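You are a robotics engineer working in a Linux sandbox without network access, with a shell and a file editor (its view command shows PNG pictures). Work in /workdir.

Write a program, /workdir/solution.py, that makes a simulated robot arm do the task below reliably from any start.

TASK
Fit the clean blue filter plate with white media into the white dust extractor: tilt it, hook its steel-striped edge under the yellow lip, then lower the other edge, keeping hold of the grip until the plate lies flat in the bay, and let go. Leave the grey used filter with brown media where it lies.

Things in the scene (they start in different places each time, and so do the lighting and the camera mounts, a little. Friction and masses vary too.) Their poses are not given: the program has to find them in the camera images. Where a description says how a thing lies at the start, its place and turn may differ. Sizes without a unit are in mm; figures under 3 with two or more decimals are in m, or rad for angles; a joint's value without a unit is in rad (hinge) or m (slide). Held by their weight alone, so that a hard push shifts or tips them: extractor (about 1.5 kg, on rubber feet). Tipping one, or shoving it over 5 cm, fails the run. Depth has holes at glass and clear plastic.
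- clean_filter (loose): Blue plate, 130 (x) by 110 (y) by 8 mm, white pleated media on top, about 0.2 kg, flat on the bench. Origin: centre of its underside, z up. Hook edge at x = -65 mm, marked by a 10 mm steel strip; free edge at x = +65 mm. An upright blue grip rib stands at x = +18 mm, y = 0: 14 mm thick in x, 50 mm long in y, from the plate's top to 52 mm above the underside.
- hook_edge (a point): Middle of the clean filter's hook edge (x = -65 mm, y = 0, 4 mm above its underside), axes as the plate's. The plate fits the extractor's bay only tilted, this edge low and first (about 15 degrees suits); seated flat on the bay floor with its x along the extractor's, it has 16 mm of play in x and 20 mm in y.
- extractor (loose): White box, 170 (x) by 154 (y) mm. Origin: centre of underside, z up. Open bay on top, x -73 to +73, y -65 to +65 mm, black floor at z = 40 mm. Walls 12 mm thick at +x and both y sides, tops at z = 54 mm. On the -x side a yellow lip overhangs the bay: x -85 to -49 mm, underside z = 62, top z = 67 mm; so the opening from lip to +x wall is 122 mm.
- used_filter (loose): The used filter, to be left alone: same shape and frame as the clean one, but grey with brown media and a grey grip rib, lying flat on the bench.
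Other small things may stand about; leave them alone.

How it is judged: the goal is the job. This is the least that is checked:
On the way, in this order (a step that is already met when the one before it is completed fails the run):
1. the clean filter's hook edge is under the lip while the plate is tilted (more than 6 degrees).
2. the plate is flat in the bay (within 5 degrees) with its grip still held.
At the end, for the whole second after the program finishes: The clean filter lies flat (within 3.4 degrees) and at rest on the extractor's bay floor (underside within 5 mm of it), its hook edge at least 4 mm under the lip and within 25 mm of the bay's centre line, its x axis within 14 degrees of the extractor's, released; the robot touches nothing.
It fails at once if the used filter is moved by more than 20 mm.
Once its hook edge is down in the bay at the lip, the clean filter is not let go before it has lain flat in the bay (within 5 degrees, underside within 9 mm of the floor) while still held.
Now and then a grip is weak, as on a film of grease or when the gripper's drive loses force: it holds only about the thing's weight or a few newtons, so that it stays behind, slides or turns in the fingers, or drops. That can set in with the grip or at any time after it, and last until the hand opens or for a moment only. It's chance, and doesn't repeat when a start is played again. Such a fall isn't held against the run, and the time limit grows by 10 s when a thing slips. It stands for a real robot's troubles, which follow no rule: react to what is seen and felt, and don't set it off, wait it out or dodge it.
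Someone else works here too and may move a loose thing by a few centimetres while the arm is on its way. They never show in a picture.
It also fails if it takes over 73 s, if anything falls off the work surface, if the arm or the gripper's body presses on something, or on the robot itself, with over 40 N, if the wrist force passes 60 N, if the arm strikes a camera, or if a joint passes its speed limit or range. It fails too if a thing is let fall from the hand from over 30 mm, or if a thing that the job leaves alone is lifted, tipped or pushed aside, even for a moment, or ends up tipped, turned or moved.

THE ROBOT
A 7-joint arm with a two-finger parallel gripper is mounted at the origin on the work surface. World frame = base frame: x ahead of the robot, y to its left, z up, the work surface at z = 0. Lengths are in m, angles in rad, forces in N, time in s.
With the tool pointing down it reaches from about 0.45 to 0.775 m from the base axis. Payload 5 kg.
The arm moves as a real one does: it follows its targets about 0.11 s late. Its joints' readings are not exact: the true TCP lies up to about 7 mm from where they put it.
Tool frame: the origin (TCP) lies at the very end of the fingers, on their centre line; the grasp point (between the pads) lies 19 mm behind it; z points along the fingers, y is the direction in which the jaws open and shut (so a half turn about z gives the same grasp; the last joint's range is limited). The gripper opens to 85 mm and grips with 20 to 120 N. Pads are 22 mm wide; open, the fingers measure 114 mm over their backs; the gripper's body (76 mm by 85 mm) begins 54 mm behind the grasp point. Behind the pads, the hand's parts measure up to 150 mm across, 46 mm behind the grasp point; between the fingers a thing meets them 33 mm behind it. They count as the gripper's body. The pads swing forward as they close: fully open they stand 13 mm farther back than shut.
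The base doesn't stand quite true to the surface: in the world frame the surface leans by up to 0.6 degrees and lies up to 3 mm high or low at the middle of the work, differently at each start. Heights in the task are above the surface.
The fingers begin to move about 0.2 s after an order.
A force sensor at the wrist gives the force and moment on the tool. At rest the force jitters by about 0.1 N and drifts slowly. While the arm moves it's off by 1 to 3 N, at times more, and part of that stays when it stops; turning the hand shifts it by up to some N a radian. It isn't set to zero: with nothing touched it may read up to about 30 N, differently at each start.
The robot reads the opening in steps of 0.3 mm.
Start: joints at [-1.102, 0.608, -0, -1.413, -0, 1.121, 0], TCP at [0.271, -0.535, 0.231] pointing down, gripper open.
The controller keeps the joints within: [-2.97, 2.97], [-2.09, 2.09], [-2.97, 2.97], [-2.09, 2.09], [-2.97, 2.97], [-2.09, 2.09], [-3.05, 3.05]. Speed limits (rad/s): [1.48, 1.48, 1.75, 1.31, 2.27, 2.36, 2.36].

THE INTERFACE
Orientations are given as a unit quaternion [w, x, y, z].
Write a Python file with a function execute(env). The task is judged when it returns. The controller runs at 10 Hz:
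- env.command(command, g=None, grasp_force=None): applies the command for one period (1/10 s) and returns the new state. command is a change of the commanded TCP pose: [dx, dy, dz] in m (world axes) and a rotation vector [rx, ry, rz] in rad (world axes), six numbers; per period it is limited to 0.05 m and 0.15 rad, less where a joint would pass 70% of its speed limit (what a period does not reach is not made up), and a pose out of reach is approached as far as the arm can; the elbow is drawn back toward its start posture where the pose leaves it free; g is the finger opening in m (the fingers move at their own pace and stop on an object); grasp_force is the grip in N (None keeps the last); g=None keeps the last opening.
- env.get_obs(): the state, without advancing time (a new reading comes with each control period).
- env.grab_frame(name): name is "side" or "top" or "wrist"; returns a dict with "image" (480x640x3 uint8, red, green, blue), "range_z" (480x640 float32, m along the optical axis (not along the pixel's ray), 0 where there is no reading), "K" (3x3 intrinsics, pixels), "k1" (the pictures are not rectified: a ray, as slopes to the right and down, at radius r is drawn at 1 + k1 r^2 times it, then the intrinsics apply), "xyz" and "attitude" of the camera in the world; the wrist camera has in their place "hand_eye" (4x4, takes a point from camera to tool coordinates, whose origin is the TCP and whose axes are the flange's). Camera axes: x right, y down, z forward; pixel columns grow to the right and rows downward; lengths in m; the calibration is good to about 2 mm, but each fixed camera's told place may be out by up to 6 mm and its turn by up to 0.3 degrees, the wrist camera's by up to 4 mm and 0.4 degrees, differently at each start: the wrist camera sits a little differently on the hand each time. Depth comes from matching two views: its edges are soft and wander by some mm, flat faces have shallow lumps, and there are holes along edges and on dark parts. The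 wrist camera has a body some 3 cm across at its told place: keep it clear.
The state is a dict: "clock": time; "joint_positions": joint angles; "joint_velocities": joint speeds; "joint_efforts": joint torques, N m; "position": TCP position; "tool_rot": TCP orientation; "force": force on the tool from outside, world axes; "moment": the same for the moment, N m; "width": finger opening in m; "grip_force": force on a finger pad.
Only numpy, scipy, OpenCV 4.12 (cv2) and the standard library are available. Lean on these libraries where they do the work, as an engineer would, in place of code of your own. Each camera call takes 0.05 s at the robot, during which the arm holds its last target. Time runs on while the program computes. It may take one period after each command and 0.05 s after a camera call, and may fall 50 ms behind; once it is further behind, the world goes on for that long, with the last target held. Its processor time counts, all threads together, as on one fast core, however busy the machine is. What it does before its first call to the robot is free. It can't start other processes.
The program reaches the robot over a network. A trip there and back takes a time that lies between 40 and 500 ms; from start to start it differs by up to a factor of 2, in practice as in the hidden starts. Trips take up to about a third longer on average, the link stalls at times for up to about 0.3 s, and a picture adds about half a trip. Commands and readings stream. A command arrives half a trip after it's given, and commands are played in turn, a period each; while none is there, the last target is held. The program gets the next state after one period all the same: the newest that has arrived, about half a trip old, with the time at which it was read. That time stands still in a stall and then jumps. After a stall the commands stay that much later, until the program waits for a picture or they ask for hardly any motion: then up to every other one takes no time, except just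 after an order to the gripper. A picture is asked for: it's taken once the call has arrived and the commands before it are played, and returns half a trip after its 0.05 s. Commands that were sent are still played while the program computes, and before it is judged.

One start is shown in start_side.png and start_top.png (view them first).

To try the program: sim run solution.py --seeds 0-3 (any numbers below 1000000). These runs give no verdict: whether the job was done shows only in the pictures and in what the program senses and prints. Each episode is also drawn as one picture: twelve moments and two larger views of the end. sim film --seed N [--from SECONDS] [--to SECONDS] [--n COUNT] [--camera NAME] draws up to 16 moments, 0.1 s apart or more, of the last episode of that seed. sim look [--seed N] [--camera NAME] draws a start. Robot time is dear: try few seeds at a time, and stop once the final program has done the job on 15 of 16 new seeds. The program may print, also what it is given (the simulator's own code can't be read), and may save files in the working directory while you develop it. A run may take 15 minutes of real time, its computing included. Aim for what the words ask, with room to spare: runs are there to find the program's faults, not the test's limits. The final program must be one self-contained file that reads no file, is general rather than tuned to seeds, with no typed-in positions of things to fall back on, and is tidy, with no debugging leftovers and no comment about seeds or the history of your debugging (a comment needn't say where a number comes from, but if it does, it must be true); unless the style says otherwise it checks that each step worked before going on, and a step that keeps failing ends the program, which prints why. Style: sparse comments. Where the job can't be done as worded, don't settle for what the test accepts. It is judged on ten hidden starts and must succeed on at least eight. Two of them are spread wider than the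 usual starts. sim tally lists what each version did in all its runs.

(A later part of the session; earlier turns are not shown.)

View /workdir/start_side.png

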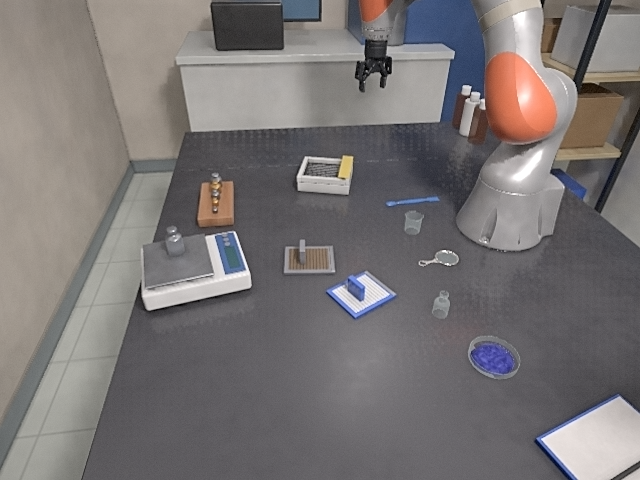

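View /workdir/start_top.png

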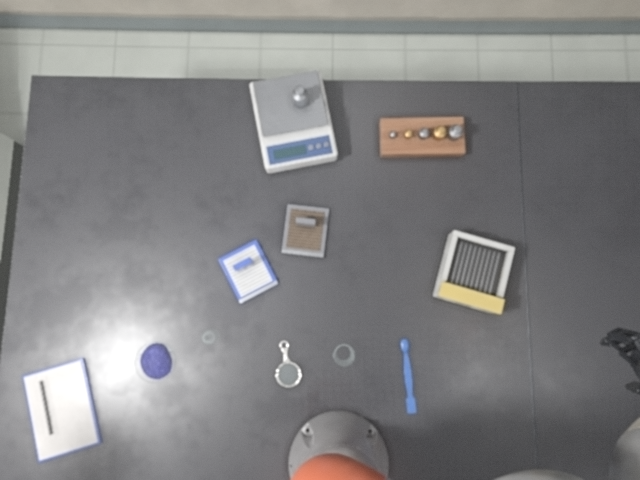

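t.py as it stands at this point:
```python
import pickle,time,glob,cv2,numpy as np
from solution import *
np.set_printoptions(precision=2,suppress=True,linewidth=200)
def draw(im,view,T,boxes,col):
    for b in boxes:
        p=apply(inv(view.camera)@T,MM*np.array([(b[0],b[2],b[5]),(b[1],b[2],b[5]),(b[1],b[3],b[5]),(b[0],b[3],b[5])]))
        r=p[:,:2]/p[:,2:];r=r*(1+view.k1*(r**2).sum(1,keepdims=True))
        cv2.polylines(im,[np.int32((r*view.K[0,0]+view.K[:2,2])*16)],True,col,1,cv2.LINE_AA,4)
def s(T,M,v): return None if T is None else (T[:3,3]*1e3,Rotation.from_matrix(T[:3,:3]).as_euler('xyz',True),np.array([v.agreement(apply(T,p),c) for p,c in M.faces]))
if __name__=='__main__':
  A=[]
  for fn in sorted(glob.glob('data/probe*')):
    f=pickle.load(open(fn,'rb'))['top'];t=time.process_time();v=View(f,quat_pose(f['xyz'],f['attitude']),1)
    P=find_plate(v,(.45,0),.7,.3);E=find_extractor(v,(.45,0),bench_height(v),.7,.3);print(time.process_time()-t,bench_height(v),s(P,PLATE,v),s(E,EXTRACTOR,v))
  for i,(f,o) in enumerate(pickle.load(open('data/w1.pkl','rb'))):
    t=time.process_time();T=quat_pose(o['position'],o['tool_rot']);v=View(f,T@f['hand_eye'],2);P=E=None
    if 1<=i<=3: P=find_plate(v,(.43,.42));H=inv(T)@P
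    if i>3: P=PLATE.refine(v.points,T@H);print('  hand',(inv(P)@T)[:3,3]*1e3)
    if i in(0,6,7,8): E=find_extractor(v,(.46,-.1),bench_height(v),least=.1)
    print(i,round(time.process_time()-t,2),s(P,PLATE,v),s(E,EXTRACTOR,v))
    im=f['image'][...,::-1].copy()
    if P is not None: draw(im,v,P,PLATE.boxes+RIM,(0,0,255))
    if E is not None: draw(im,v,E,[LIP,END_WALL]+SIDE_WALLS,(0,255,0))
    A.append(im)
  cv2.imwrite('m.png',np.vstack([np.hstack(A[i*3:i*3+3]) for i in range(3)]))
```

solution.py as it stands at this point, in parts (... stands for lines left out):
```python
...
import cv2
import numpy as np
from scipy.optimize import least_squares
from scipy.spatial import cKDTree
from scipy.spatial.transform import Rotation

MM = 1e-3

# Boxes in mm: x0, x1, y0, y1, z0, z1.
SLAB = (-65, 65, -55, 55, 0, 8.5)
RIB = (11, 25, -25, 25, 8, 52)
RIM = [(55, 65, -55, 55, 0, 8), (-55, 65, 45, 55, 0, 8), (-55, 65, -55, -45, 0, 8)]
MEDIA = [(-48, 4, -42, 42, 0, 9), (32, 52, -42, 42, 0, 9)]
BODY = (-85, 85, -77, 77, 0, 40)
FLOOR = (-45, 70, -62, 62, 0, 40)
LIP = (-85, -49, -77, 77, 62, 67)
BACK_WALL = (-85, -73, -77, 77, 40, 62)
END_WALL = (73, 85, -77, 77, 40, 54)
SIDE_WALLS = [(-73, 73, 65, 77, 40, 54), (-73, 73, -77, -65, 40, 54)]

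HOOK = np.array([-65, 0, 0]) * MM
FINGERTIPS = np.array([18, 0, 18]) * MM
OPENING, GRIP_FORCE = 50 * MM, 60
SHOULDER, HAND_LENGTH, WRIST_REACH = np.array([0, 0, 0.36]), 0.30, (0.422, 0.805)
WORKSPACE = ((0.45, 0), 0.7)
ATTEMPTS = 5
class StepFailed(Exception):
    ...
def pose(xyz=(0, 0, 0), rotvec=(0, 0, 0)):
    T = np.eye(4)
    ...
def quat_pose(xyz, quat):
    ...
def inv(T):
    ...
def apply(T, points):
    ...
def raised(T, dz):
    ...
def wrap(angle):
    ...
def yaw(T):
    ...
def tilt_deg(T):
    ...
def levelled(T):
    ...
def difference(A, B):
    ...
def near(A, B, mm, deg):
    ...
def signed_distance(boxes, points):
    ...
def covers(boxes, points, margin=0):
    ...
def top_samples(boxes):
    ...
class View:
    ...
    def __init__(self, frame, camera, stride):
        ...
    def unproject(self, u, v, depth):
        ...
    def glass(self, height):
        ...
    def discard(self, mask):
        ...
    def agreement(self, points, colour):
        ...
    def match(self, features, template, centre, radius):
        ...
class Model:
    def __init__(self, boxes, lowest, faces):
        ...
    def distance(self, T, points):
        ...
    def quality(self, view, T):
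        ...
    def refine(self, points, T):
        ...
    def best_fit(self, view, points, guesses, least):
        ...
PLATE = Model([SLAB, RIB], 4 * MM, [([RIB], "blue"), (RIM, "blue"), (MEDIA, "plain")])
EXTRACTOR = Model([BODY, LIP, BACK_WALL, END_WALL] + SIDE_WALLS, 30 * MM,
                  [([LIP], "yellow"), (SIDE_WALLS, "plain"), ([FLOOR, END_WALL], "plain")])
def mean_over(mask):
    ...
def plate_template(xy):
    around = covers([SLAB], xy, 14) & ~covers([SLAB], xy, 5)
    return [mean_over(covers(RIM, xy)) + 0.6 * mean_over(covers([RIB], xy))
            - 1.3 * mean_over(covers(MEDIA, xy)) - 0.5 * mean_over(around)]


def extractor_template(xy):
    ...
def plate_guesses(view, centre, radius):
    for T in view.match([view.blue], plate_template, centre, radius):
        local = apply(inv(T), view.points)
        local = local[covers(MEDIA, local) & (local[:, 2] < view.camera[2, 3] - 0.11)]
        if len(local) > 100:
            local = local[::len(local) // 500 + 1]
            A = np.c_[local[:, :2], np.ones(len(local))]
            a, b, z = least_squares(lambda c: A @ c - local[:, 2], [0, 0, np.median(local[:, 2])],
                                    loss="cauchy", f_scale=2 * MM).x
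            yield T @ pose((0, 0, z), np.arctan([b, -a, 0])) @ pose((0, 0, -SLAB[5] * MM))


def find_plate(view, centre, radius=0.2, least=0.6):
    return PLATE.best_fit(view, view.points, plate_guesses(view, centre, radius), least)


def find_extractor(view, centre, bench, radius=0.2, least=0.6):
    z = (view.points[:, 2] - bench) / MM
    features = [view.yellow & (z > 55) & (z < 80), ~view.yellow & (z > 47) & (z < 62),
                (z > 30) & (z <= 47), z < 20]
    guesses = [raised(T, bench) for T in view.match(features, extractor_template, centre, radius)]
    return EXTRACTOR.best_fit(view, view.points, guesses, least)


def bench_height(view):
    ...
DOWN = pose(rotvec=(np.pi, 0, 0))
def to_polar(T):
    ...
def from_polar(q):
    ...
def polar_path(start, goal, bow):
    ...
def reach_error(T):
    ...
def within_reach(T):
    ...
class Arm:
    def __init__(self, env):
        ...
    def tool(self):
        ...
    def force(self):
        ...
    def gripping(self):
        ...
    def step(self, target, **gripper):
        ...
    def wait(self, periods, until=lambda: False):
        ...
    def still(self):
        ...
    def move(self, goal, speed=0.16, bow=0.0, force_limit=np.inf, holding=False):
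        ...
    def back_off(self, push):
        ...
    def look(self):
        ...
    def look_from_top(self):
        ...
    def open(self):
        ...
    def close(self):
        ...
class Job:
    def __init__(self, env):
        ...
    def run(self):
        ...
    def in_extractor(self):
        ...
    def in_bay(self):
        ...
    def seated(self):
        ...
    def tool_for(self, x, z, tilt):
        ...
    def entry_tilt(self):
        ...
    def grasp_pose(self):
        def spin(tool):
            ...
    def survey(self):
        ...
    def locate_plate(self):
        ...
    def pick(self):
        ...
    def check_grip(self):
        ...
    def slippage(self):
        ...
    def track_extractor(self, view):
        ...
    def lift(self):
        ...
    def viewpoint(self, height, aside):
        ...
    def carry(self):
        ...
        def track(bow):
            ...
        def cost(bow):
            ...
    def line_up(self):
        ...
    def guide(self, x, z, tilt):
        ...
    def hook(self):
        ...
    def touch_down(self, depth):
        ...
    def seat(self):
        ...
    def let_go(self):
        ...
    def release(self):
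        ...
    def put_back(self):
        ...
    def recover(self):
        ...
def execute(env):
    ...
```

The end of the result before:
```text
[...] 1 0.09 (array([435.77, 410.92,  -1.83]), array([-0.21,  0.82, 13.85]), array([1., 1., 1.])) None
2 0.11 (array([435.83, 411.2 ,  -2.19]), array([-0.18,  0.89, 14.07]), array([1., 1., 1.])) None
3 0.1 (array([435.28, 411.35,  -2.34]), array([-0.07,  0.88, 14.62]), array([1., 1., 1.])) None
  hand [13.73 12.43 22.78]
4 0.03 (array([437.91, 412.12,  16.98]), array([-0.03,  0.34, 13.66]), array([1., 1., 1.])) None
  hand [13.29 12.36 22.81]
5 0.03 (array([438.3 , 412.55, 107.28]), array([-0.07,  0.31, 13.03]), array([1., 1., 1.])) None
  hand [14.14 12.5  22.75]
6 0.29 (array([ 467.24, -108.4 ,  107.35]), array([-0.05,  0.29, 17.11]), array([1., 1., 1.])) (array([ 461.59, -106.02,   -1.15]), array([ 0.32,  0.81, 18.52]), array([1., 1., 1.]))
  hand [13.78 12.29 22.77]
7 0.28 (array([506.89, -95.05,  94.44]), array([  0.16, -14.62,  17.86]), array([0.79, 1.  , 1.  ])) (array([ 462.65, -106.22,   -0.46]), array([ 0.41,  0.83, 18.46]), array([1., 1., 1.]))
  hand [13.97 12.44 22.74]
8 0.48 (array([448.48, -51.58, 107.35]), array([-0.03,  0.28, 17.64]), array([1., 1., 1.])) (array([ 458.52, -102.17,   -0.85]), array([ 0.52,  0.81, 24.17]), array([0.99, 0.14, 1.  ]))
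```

```bash
cd /workdir; ls; wc -l solution.py dbg.txt; cat solution.py dbg.txt > dev.py; sim run dev.py --seeds 1-3
```

```text
data
dbg.txt
m.png
m2.png
pics
probe.py
solution.py
start_side.png
start_top.png
t.py
v.py
  629 solution.py
   27 dbg.txt
  656 total
seed 1: ran (28.17 s, 1.23 s of it while the program computed)
  peaks (forces smoothed over 0.04 s; joint_speed as a share of its limit): {'wrist_N': 7.75, 'joint_speed': 0.5}
  printed:
    0.0 survey [ 64.4 509.5  -6.6   1.8  -2.9]  F [0. 0. 0.] 0 
    5.1 locate_plate [ 59.7 496.5  -7.6   1.4  -2.9]  F [-0.3  1.1  0.3] 0 
    6.8 locate_plate [ 61.1 496.8  -8.1   1.4  -3. ]  F [-0.2  1.1 -0. ] 0 
    8.9 pick [ 61.1 496.8  -8.1   1.4  -3. ] [18. -0. 18.] F [-1.1  0.5  5. ] 59 
    10.2 lift [ 57.4 496.6  11.8   1.6  -2.6] [21.4 -0.1 18.3] F [-0.7  1.  -2.4] 31 
    13.4 carry [ 57.4 496.6  11.8   1.6  -2.6] [21.4 -0.1 18.3] F [-1.4 -0.7 -2.8] 31 
    14.1 track_extractor [-49.5  -7.5 119.7   0.9  -0.2] [22.7 -0.1 18.3] F [-0.4  1.4 -2.5] 31 [0.99, 1.0, 1.0, 1.0, 1.0, 1.0]
    15.7 track_extractor [-35.7  -1.1  79.2  15.    0.7] [22.9 -0.3 18.3] F [-0.5  0.9 -2.4] 31 [0.99, 0.98, 1.0, 1.0, 1.0, 1.0]
    18.0 track_extractor [-36.1   0.2  44.5  14.9  -0.3] [23.1 -0.2 18.3] F [-0.5  1.1 -2.4] 31 [1.0, 1.0, 0.97, 1.0, 1.0, 1.0]
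    19.9 track_extractor [-64.8  -0.7  44.5  14.8   0.2] [22.8 -0.2 18.3] F [-0.4  0.8 -2.5] 31 [1.0, 1.0, 1.0, 1.0, 0.98, 1.0]
    22.1 track_extractor [-58.9   1.4  41.    0.3  -1.1] [16.5 -0.3 18.2] F [-0.5  1.  -2. ] 31 [1.0, 1.0, 0.91, 0.81, 0.75, 1.0]
    23.7 touch_down [-58.9   1.4  41.    0.3  -1.1] [16.5 -0.3 18.2] F [-1.6  1.2  3.4] 32 
    24.3 track_extractor [-67.1  -2.2  40.5   0.3   0.8] [19.1 -0.1 17.9] F [-0.2  1.1 -2.1] 30 [1.0, 1.0, 0.95, 0.95, 0.97, 1.0]
    26.6 locate_plate [-70.4  -1.3  40.5   0.3   0. ]  F [-0.3  0.9 -0.2] 0 
    The clean filter is seated.
    data/run_17301.pkl
seed 2: ran (30.35 s, 2.25 s of it while the program computed)
  peaks (forces smoothed over 0.04 s; joint_speed as a share of its limit): {'wrist_N': 13.0, 'joint_speed': 0.53}; upsets: ['clean_filter was moved 19 mm at 5.4 s']
  printed:
    0.0 survey [-313.6  403.2    2.4    1.4 -114.7]  F [0. 0. 0.] 0 
    4.9 locate_plate [-321.4  395.2   -9.2    0.2 -117. ]  F [0.5 0.  0.2] 0 
    6.7 locate_plate [-303.4  392.    -9.     0.2 -116.9]  F [ 0.1 -0.3 -0.1] 0 
    7.7 locate_plate [-303.2  391.9   -9.     0.1 -117. ]  F [-0.1  0.1 -0.1] 0 
    9.7 pick [-303.2  391.9   -9.     0.1 -117. ] [18.  0. 18.] F [-1.5 -0.1  7.5] 59 
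    11.0 lift [-303.6  392.9   10.9    0.2 -116.7] [18.9  0.1 17.9] F [ 0.2 -0.1 -1.9] 58 
    15.4 carry [-303.6  392.9   10.9    0.2 -116.7] [18.9  0.1 17.9] F [ 0.1 -0.5 -1.1] 58 
    16.0 track_extractor [-46.4 -10.3 130.7   0.5  -0.2] [18.9  0.2 18. ] F [-0.5  0.3 -1.6] 58 [1.0, 1.0, 1.0, 1.0, 1.0, 1.0]
    17.8 track_extractor [-34.5  -0.3  78.5  15.    1. ] [18.7  0.  18. ] F [-0.1  0.1 -1.8] 58 [1.0, 1.0, 1.0, 1.0, 1.0, 1.0]
    20.1 track_extractor [-35.5   1.7  44.3  15.   -1.1] [18.9  0.1 17.9] F [-0.3  0.2 -1.6] 58 [1.0, 1.0, 0.94, 1.0, 1.0, 1.0]
    22.1 track_extractor [-65.6  -0.2  44.2  14.9   0.3] [19.1  0.  17.8] F [-0.  -0.1 -1.6] 58 [1.0, 1.0, 0.97, 1.0, 0.98, 1.0]
    24.2 track_extractor [-60.3  -0.   41.8   0.2  -0.7] [14.6  0.1 17.9] F [-0.2  0.2 -1.2] 58 [1.0, 1.0, 1.0, 0.81, 1.0, 1.0]
    25.7 touch_down [-60.3  -0.   41.8   0.2  -0.7] [14.6  0.1 17.9] F [-2.1  2.2  8. ] 60 
    26.3 track_extractor [-66.9   0.   40.4   0.3   0.7] [16.6 -0.  17.9] F [-1.6  1.5  6.3] 60 [1.0, 1.0, 0.73, 1.0, 1.0, 1.0]
    28.8 locate_plate [-67.8  -0.4  40.3   0.3   0.8]  F [ 0.1 -0.  -0. ] 0 
    The clean filter is seated.
    data/run_4541.pkl
seed 3: ran (27.05 s, 1.22 s of it while the program computed)
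  peaks (forces smoothed over 0.04 s; joint_speed as a share of its limit): {'wrist_N': 11.03, 'joint_speed': 0.51}; upsets: ['clean_filter was moved 25 mm at 3.3 s']
  printed:
    0.0 survey [ 24.7 605.3   5.5   1.8 -54. ]  F [0. 0. 0.] 0 
    5.7 locate_plate [ 16.4 629.9   5.7   1.1 -57.5]  F [-0.5 -0.2 -0.2] 0 
    7.2 locate_plate [ 16.6 629.8   5.9   0.9 -57.4]  F [-0.5 -0.2 -0.3] 0 
    9.2 pick [ 16.6 629.8   5.9   0.9 -57.4] [18. -0. 18.] F [-0.9 -0.1  4.7] 59 
    10.4 lift [ 14.5 630.5  26.    0.8 -56.4] [19.8 -0.4 18. ] F [-0.3 -0.1 -2.7] 58 
    14.0 carry [ 14.5 630.5  26.    0.8 -56.4] [19.8 -0.4 18. ] F [-1.6 -0.1 -2.2] 58 
    14.5 track_extractor [-48.6 -21.5 123.3   1.3   1.8] [19.5 -0.4 17.9] F [-0.2 -0.3 -2.6] 58 [1.0, 1.0, 1.0, 1.0, 1.0, 1.0]
    15.8 track_extractor [-35.4  -0.1  78.1   9.    0.4] [19.5 -0.5 17.9] F [-0.  -0.5 -2.6] 58 [1.0, 1.0, 1.0, 1.0, 1.0, 1.0]
    17.9 track_extractor [-36.5   0.2  44.2   9.   -0.5] [19.9 -0.5 17.9] F [-0.1 -0.  -2.5] 58 [1.0, 1.0, 0.89, 1.0, 1.0, 1.0]
    19.8 track_extractor [-64.9   0.1  44.4   8.9  -0.1] [19.9 -0.7 17.8] F [-0.1 -0.5 -2.5] 58 [1.0, 1.0, 0.98, 1.0, 1.0, 1.0]
    21.3 track_extractor [-62.5   1.4  42.    0.1  -0.9] [17.1 -0.5 17.9] F [-0.2 -0.2 -2.4] 58 [1.0, 1.0, 0.82, 1.0, 1.0, 1.0]
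    22.8 touch_down [-62.5   1.4  42.    0.1  -0.9] [17.1 -0.5 17.9] F [-1.1  2.4  7.2] 60 
    23.3 track_extractor [-65.3  -0.3  40.4   0.3   0.3] [17.2 -0.4 17.8] F [-1.6  2.   7.4] 60 [1.0, 1.0, 0.84, 1.0, 1.0, 1.0]
    25.6 locate_plate [-65.    7.8  40.2   0.3  -5.7]  F [-0.2 -0.2 -0.5] 0 
    The clean filter is seated.
    data/run_55038.pkl
seed 1 drawn, picture: /workdir/pics/film_6_1.png
seed 2 drawn, picture: /workdir/pics/film_6_2.png
seed 3 drawn, picture: /workdir/pics/film_6_3.png
3 run
```

```bash
cd /workdir; cat > t2.py <<'E'
from t import *
f,o=pickle.load(open('data/w1.pkl','rb'))[2];T=quat_pose(o['position'],o['tool_rot']);v=View(f,T@f['hand_eye'],1)
P=find_plate(v,(.43,.42));L=apply(inv(P),v.points)*1e3
top=abs(L[:,2]-8.5)<2
m=top&(abs(L[:,1]+35)<4);x=np.sort(L[m&v.blue,0]);i=np.diff(x).argmax();print('x',L[m,0].min(),x[0],x[i],x[i+1],x[-1])
m=top&(abs(L[:,0]+10)<4);x=np.sort(L[m&v.blue,1]);i=np.diff(x).argmax();print('y',x[0],x[i],x[i+1],x[-1])
print(np.median(L[top&v.blue,2]),np.median(L[top&~v.blue&(abs(L[:,0])<45)&(abs(L[:,1])<40),2]),np.median(L[(abs(L[:,0])<90)&(abs(L[:,1])<90)&(L[:,2]<3),2]))
E
python3 t2.py; grep -n "class Model" -A48 solution.py
```

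View /workdir/pics/film_6_3.png

```text
x -62.24901631575336 -52.40501528766161 -49.507026864526296 55.16378902240948 65.04760659660846
y -54.99543666609072 -45.889721284753186 45.02268283379096 53.276937095976365
7.981473565731659 8.764802214290542 0.12185157755911519
183:class Model:
184-    def __init__(self, boxes, lowest, faces):
185-        self.boxes, self.lowest = boxes, lowest
186-        self.faces = [(top_samples(part), colour) for part, colour in faces]
187-
188-    def distance(self, T, points):
189-        return signed_distance(self.boxes, apply(inv(T), points))
190-
191-    def quality(self, view, T):
192-        return min(view.agreement(apply(T, points), colour) for points, colour in self.faces)
193-
194-    def refine(self, points, T):
195-        points = points[(np.abs(points - T[:3, 3]) < 0.14).all(1)]
196-        points = points[::len(points) // 12000 + 1]
197-        for gate in (9 * MM, 4 * MM):
198-            local = apply(inv(T), points)
199-            local = local[(np.abs(signed_distance(self.boxes, local)) < gate) &
200-                          (local[:, 2] > self.lowest)]
201-            if len(local) < 100:
202-                break
203-            local = local[::len(local) // 4000 + 1]
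204-            x = least_squares(
205-                lambda x: signed_distance(self.boxes, apply(pose(x[:3], x[3:]), local)),
206-                np.zeros(6), loss="soft_l1", f_scale=MM, x_scale=[0.005] * 3 + [0.08] * 3,
207-                ftol=1e-4, max_nfev=15).x
208-            T = T @ inv(pose(x[:3], x[3:]))
209-        return T
210-
211-    def best_fit(self, view, points, guesses, least):
212-        best = None
213-        for guess in guesses:
214-            T = self.refine(points, guess)
215-            quality = self.quality(view, T)
216-            if quality > least:
217-                best, least = T, quality
218-            if quality > 0.8:
219-                break
220-        return best
221-
222-
223-PLATE = Model([SLAB, RIB], 4 * MM, [([RIB], "blue"), (RIM, "blue"), (MEDIA, "plain")])
224-EXTRACTOR = Model([BODY, LIP, BACK_WALL, END_WALL] + SIDE_WALLS, 30 * MM,
225-                  [([LIP], "yellow"), (SIDE_WALLS, "plain"), ([FLOOR, END_WALL], "plain")])
226-
227-
228-def mean_over(mask):
229-    return mask / mask.sum()
230-
231-
```

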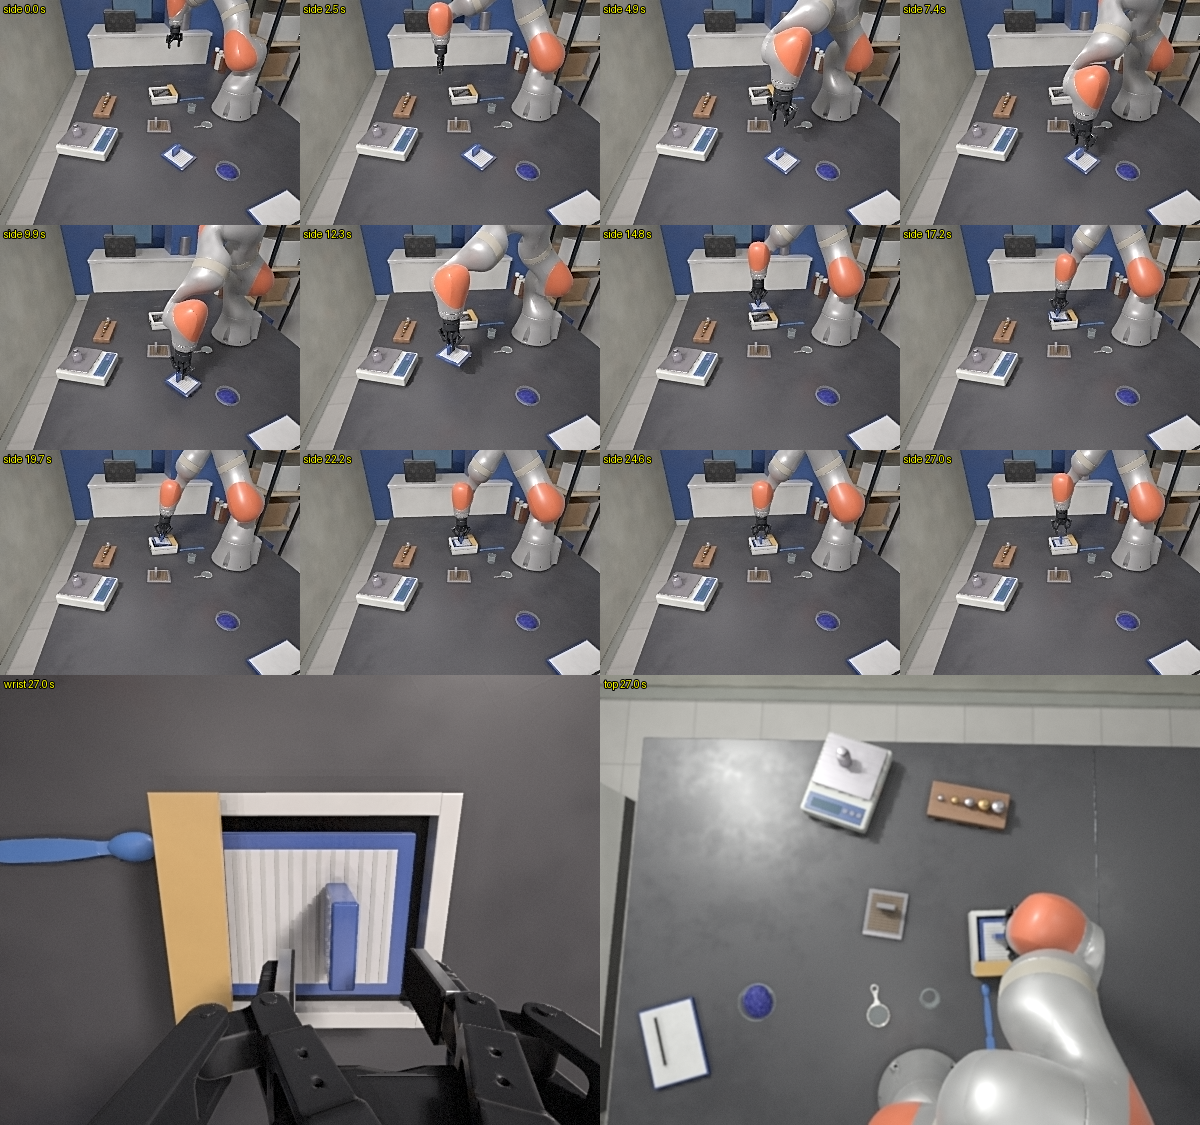

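```bash
cd /workdir; python3 - <<'E'
s=open('solution.py').read()
def rep(a,b):
    global s
    assert s.count(a)==1,a
    s=s.replace(a,b)
a=s.index("class Model:");b=s.index("def mean_over")
s=s[:a]+'''class Model:
    """Blue and other boxes to fit to the cloud, and top faces to verify the fit with."""

    def __init__(self, blue, plain, lowest, faces):
        self.blue, self.plain, self.lowest = blue, plain, lowest
        self.faces = [(top_samples(part), colour) for part, colour in faces]

    def distance(self, T, points):
        return signed_distance(self.blue + self.plain, apply(inv(T), points))

    def quality(self, view, T):
        return min(view.agreement(apply(T, points), colour) for points, colour in self.faces)

    def refine(self, view, T):
        close = (np.abs(view.points - T[:3, 3]) < 0.14).all(1)
        parts = [(self.blue, close & view.blue), (self.plain, close & ~view.blue)]
        if not self.blue:
            parts = [(self.plain, close)]

        def residuals(x):
            shift = pose(x[:3], x[3:])
            return np.concatenate([signed_distance(b, apply(shift, p)) for b, p in matched])

        for gate in np.array([9, 4, 2.5]) * MM:
            matched = []
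            for boxes, mask in parts:
                p = apply(inv(T), view.points[mask])
                p = p[(np.abs(signed_distance(boxes, p)) < gate) & (p[:, 2] > self.lowest)]
                matched.append((boxes, p[::len(p) // 3000 + 1]))
            if sum(len(p) for _, p in matched) < 100:
                break
            x = least_squares(residuals, np.zeros(6), loss="cauchy", f_scale=gate / 4,
                              x_scale=[0.005] * 3 + [0.08] * 3, ftol=1e-4, max_nfev=15).x
            T = T @ inv(pose(x[:3], x[3:]))
        return T

    def best_fit(self, view, guesses, least):
        best = None
        for guess in guesses:
            T = self.refine(view, guess)
            quality = self.quality(view, T)
            if quality > least:
                best, least = T, quality
            if quality > 0.8:
                break
        return best


PLATE = Model(RIM + [HOOK_RIM, RIB], [MEDIA, STEEL], 4 * MM,
              [([RIB], "blue"), (RIM, "blue"), (BESIDE_RIB, "plain")])
EXTRACTOR = Model([], [BODY, LIP, BACK_WALL, END_WALL] + SIDE_WALLS, 30 * MM,
                  [([LIP], "yellow"), (SIDE_WALLS, "plain"), ([FLOOR, END_WALL], "plain")])


'''+s[b:].replace("covers(MEDIA","covers(BESIDE_RIB").replace("view, view.points, ","view, ")
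rep("MEDIA = [(-48, 4, -42, 42, 0, 9), (32, 52, -42, 42, 0, 9)]\n","""HOOK_RIM = (-55, -50, -55, 55, 0, 8)
STEEL = (-65, -55, -55, 55, 0, 8.5)
MEDIA = (-50, 54, -45, 45, 0, 8.8)
BESIDE_RIB = [(-48, 4, -42, 42, 0, 8.8), (32, 52, -42, 42, 0, 8.8)]
""")
rep("RIM = [(55, 65","RIM = [(54, 65")
open('solution.py','w').write(s)
E
sed -i 's/PLATE.boxes+RIM/PLATE.blue+PLATE.plain/; s/PLATE.refine(v.points/PLATE.refine(v/' t.py
cat > t3.py <<'E'
from t import *
import sys
cv2.setNumThreads(1)
for fn in sys.argv[1:]:
    A=[];print(fn)
    for f,c,st in pickle.load(open(fn,'rb')):
        t=time.process_time();v=View(f,c,st)
        if st==1: P=find_plate(v,*WORKSPACE,.25);T=np.eye(4)
        else: T=c@inv(f['hand_eye']);P=find_plate(v,T[:3,3])
        print(round(time.process_time()-t,2),None if P is None else (s(inv(P)@T,PLATE,v)[:2],s(P,PLATE,v)[2]))
        im=f['image'][...,::-1].copy()
        if P is not None: draw(im,v,P,[SLAB,RIB,MEDIA],(0,0,255))
        A.append(cv2.resize(im,(480,360),interpolation=cv2.INTER_AREA))
    A+=[A[0]*0]*(-len(A)%4)
    cv2.imwrite('m.png',np.vstack([np.hstack(A[i:i+4]) for i in range(0,len(A),4)]))
E
export OMP_NUM_THREADS=1 OPENBLAS_NUM_THREADS=1; python3 t.py; python3 t3.py data/run_*
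```

```text
1.061125695 -0.0008367410455656366 (array([430.19, 422.73,   1.82]), array([-0.87, -0.26, 14.99]), array([0.75, 1.  , 1.  ])) (array([ 461.34, -100.38,   -0.35]), array([ 0.81,  0.34, 18.64]), array([0.87, 0.74, 0.98]))
1.0162068629999998 0.005112393927959591 (array([395.94, 239.34,   6.34]), array([   0.27,    0.56, -134.29]), array([0.69, 1.  , 1.  ])) (array([ 625.88, -186.43,    3.65]), array([ -0.11,   0.53, -16.52]), array([0.98, 0.75, 0.98]))
0 0.37 None (array([ 462.68, -106.62,   -0.67]), array([ 0.37,  0.82, 17.78]), array([1., 1., 1.]))
1 0.15 (array([435.87, 410.77,  -1.91]), array([-0.23,  0.83, 14.45]), array([1., 1., 1.])) None
2 0.18 (array([435.44, 411.3 ,  -2.27]), array([-0.26,  0.78, 14.55]), array([1., 1., 1.])) None
3 0.2 (array([435.22, 411.25,  -2.44]), array([-0.23,  0.81, 14.76]), array([1., 1., 1.])) None
  hand [14.7  12.26 22.95]
4 0.09 (array([437.28, 411.77,  16.83]), array([-0.22,  0.24, 14.74]), array([1., 1., 1.])) None
  hand [14.15 12.38 23.01]
5 0.14 (array([438.06, 411.88, 107.12]), array([-0.29,  0.24, 15.03]), array([1., 1., 1.])) None
  hand [14.62 12.08 22.93]
6 0.48 (array([ 467.24, -108.53,  107.19]), array([-0.21,  0.21, 18.98]), array([1., 1., 1.])) (array([ 461.64, -105.88,   -1.11]), array([ 0.33,  0.84, 18.36]), array([1., 1., 1.]))
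  hand [14.04 12.1  22.93]
7 0.43 (array([506.79, -95.07,  94.27]), array([ -0.16, -14.66,  18.34]), array([0.79, 1.  , 1.  ])) (array([ 462.56, -106.17,   -0.45]), array([ 0.37,  0.86, 18.5 ]), array([1., 1., 1.]))
  hand [14.03 12.08 22.94]
8 0.74 (array([448.63, -51.51, 107.18]), array([-0.26,  0.25, 18.63]), array([1., 1., 1.])) (array([ 482.45, -168.63,   -1.32]), array([ 0.26,  0.86, 17.94]), array([1.  , 0.38, 1.  ]))
data/run_17301.pkl
0.44 ((array([-524.89, -297.07,   -3.97]), array([  0.77,   0.47, -14.98])), array([0.75, 1.  , 1.  ]))
0.13 ((array([ 16.78,  12.94, 191.78]), array([178.35,   0.43,  90.85])), array([1., 1., 1.]))
0.16 ((array([16.76, -0.13, 68.67]), array([-179.98,    0.06,   90.26])), array([1., 1., 1.]))
0.19 ((array([20.99, -0.33, 18.48]), array([179.85,   0.  ,  89.47])), array([1., 1., 1.]))
0.17 ((array([21.06, -0.33, 18.45]), array([179.82,   0.03,  89.52])), array([1., 1., 1.]))
0.23 ((array([20.86, -0.45, 18.43]), array([179.8 ,   0.02,  89.41])), array([1., 1., 1.]))
0.18 ((array([20.76, -0.39, 18.46]), array([179.76,   0.06,  89.22])), array([1., 1., 1.]))
0.16 ((array([22.09, -0.25, 18.44]), array([179.85,   0.04,  90.7 ])), array([1.  , 0.99, 1.  ]))
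0.19 ((array([22.02, -0.2 , 18.47]), array([179.83,   0.06,  90.  ])), array([1.  , 0.99, 1.  ]))
0.19 ((array([22.07, -0.22, 18.03]), array([179.87,  -0.29,  89.93])), array([1.  , 0.98, 1.  ]))
0.15 ((array([22.34, -0.26, 68.09]), array([179.83,  -0.21,  90.35])), array([1.  , 0.97, 1.  ]))
data/run_4541.pkl
0.47 ((array([ 447.85, -116.28,   -1.38]), array([ -0.21,   0.59, 134.29])), array([0.69, 1.  , 1.  ]))
0.14 ((array([  8.04,   5.91, 198.16]), array([-178.87,   -0.47,   92.16])), array([1., 1., 1.]))
0.16 ((array([ 23.47, -17.62,  67.76]), array([-179.84,    0.05,   90.1 ])), array([1., 1., 1.]))
0.16 ((array([17.31, -0.11, 68.07]), array([-179.99,   -0.06,   90.18])), array([1., 1., 1.]))
0.15 ((array([17.66,  0.09, 18.01]), array([-179.88,    0.07,   90.12])), array([1., 1., 1.]))
0.15 ((array([17.97, -0.  , 18.12]), array([-179.93,    0.13,   90.1 ])), array([1., 1., 1.]))
0.21 ((array([17.81, -0.06, 18.07]), array([-179.94,    0.04,   90.05])), array([1., 1., 1.]))
0.25 ((array([17.84, -0.04, 18.05]), array([-179.9 ,    0.04,   90.45])), array([1., 1., 1.]))
0.18 ((array([17.89, -0.13, 18.03]), array([-179.9 ,    0.05,   90.69])), array([1., 1., 1.]))
0.16 ((array([18.04, -0.07, 18.08]), array([-179.9 ,    0.05,   90.35])), array([1., 1., 1.]))
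0.15 ((array([17.86, -0.05, 18.07]), array([-179.91,   -0.14,   90.35])), array([1., 1., 1.]))
0.15 ((array([17.69, -0.18, 67.94]), array([-179.9 ,   -0.26,   90.12])), array([1.  , 0.99, 1.  ]))
data/run_55038.pkl
0.44 ((array([   9.68, -553.33,    0.94]), array([ 1.57,  0.96, 51.2 ])), array([0.71, 0.91, 1.  ]))
0.15 ((array([ 43.04,  -1.  , 190.51]), array([178.32,   0.29,  93.49])), array([1., 1., 1.]))
0.18 ((array([17.7 , -0.55, 67.81]), array([-179.94,   -0.06,   89.81])), array([1., 1., 1.]))
0.16 ((array([18.13, -0.61, 18.07]), array([179.86,   0.01,  89.82])), array([1., 1., 1.]))
0.16 ((array([18.15, -0.67, 18.04]), array([179.85,   0.01,  90.  ])), array([1., 1., 1.]))
0.15 ((array([18.32, -0.68, 18.03]), array([179.85,   0.05,  89.81])), array([1., 1., 1.]))
0.15 ((array([18.24, -0.67, 18.04]), array([179.87,   0.05,  89.75])), array([1., 1., 1.]))
0.17 ((array([18.5 , -0.76, 18.05]), array([179.9 ,   0.06,  89.49])), array([1., 1., 1.]))
0.19 ((array([18.56, -0.63, 18.06]), array([179.84,   0.  ,  89.76])), array([1., 1., 1.]))
0.16 ((array([18.98, -0.44, 17.99]), array([179.84,  -0.25,  89.9 ])), array([1., 1., 1.]))
0.18 ((array([19.  , -0.41, 68.13]), array([179.74,  -0.31,  90.2 ])), array([1., 1., 1.]))
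```

```bash
cd /workdir; for s in $(seq 13 60); do sim look --seed $s --camera top >/dev/null; done; cat > t4.py <<'E'
from t import *
f,c,st=pickle.load(open('data/run_55038.pkl','rb'))[0];v=View(f,c,1)
E=find_extractor(v,WORKSPACE[0],bench_height(v),.7,.25);print(s(E,EXTRACTOR,v))
for f2,c2,st in pickle.load(open('data/run_55038.pkl','rb'))[5:9]:
    T=c2@inv(f2['hand_eye']);print(np.linalg.norm(T[:3,3]-.3*T[:3,2]-SHOULDER))
A=[]
for i in list(range(1,13))+list(range(14,62)):
    im=cv2.imread(f'pics/look_{i}.png');h=cv2.cvtColor(im,cv2.COLOR_BGR2HSV)
    m=np.uint8((h[...,0]>16)&(h[...,0]<35)&(h[...,1]>60)&(h[...,2]>170));m[:100]=0
    n,l,st,ce=cv2.connectedComponentsWithStats(m);k=1+st[1:,4].argmax();vv,uu=np.nonzero(l==k)
    r=v.unproject(uu,vv,np.ones(len(uu)))-c[:3,3];p=(c[:3,3]+r*(.067-c[2,3])/r[:,2:])[:,:2]
    d=np.linalg.svd(p-p.mean(0),full_matrices=False)[2][1];d*=np.sign(d[0]);e=p.mean(0)+.067*d
    A.append((np.linalg.norm(e-.033*d),i-(i>13),*e,np.hypot(*e),np.degrees(np.arctan2(d[1],d[0]))))
np.set_printoptions(precision=3);print(np.array(sorted(A)))
E
python3 t4.py
```

```text
(array([ 409.56, -203.64,   -3.28]), array([-0.72,  0.73,  4.63]), array([0.95, 0.87, 1.  ]))
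0.45279069838173763
0.4508346332383568
0.4260351563165849
0.4699759983382351
[[  0.418  44.      0.431  -0.107   0.444  21.868]
 [  0.43    3.      0.412  -0.201   0.458   3.469]
 [  0.434   1.      0.452  -0.092   0.461  20.809]
 [  0.445  34.      0.406  -0.239   0.471   6.328]
 [  0.462  45.      0.445  -0.199   0.487  13.856]
 [  0.462   8.      0.451  -0.19    0.489  11.624]
 [  0.479  49.      0.429  -0.264   0.504   7.318]
 [  0.481  60.      0.42   -0.275   0.502  16.904]
 [  0.485   7.      0.489  -0.171   0.518 -11.294]
 [  0.499  33.      0.499  -0.182   0.531  -9.797]
 [  0.5    29.      0.512  -0.148   0.533  -6.823]
 [  0.513  56.      0.489  -0.225   0.539  12.04 ]
 [  0.513  11.      0.455  -0.298   0.544 -17.128]
 [  0.513  52.      0.506  -0.207   0.546 -18.273]
 [  0.528  10.      0.547  -0.124   0.561 -14.286]
 [  0.532  30.      0.507  -0.239   0.56    6.971]
 [  0.534  47.      0.539  -0.174   0.566 -13.128]
 [  0.542  40.      0.524  -0.236   0.575 -15.946]
 [  0.55   36.      0.521  -0.256   0.581  -3.225]
 [  0.554  35.      0.491  -0.298   0.574  20.139]
 [  0.555   5.      0.544  -0.22    0.587  -6.663]
 [  0.56   24.      0.558  -0.196   0.591   0.126]
 [  0.569  58.      0.592  -0.108   0.602 -11.463]
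 [  0.574  38.      0.504  -0.324   0.599   5.619]
 [  0.574  50.      0.597  -0.081   0.603  20.666]
 [  0.576  12.      0.58   -0.183   0.608 -12.416]
 [  0.576  19.      0.607  -0.025   0.608 -16.586]
 [  0.578  41.      0.568  -0.207   0.605  14.398]
 [  0.578  55.      0.586  -0.172   0.611 -10.398]
 [  0.583  31.      0.541  -0.285   0.612  -0.951]
 [  0.587  26.      0.517  -0.327   0.611   8.703]
 [  0.587  51.      0.594  -0.176   0.62  -10.882]
 [  0.587   4.      0.614  -0.085   0.62  -16.484]
 [  0.587  25.      0.585  -0.203   0.619  -2.301]
 [  0.587  16.      0.599  -0.159   0.62   -3.305]
 [  0.592  32.      0.556  -0.28    0.623  -4.484]
 [  0.593   2.      0.605  -0.16    0.626 -16.243]
 [  0.595  53.      0.608  -0.131   0.622  20.663]
 [  0.595  22.      0.517  -0.342   0.619   8.037]
 [  0.597  27.      0.609  -0.159   0.63   -7.021]
 [  0.599  42.      0.574  -0.252   0.627   7.556]
 [  0.605  39.      0.601  -0.211   0.637  -6.129]
 [  0.611  46.      0.612  -0.189   0.641   6.421]
 [  0.617   6.      0.636  -0.133   0.65   -4.555]
 [  0.618  14.      0.629  -0.15    0.647  14.252]
 [  0.618  13.      0.604  -0.241   0.65   -7.94 ]
 [  0.621   9.      0.614  -0.209   0.649  13.68 ]
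 [  0.627  37.      0.637  -0.161   0.657  10.355]
 [  0.632  48.      0.629  -0.206   0.662   7.708]
 [  0.633  18.      0.638  -0.191   0.666 -17.769]
 [  0.635  15.      0.597  -0.299   0.667 -17.962]
 [  0.644  21.      0.645  -0.206   0.677 -14.639]
 [  0.644  17.      0.639  -0.222   0.676  -5.314]
 [  0.645  20.      0.627  -0.248   0.675   1.956]
 [  0.649  28.      0.669  -0.133   0.682 -17.917]
 [  0.657  23.      0.677  -0.131   0.69  -14.877]
 [  0.658  43.      0.575  -0.363   0.68   14.363]
 [  0.663  59.      0.664  -0.208   0.696  -5.051]
 [  0.677  54.      0.644  -0.29    0.706   4.875]
 [  0.687  57.      0.668  -0.262   0.718  -4.673]]
```

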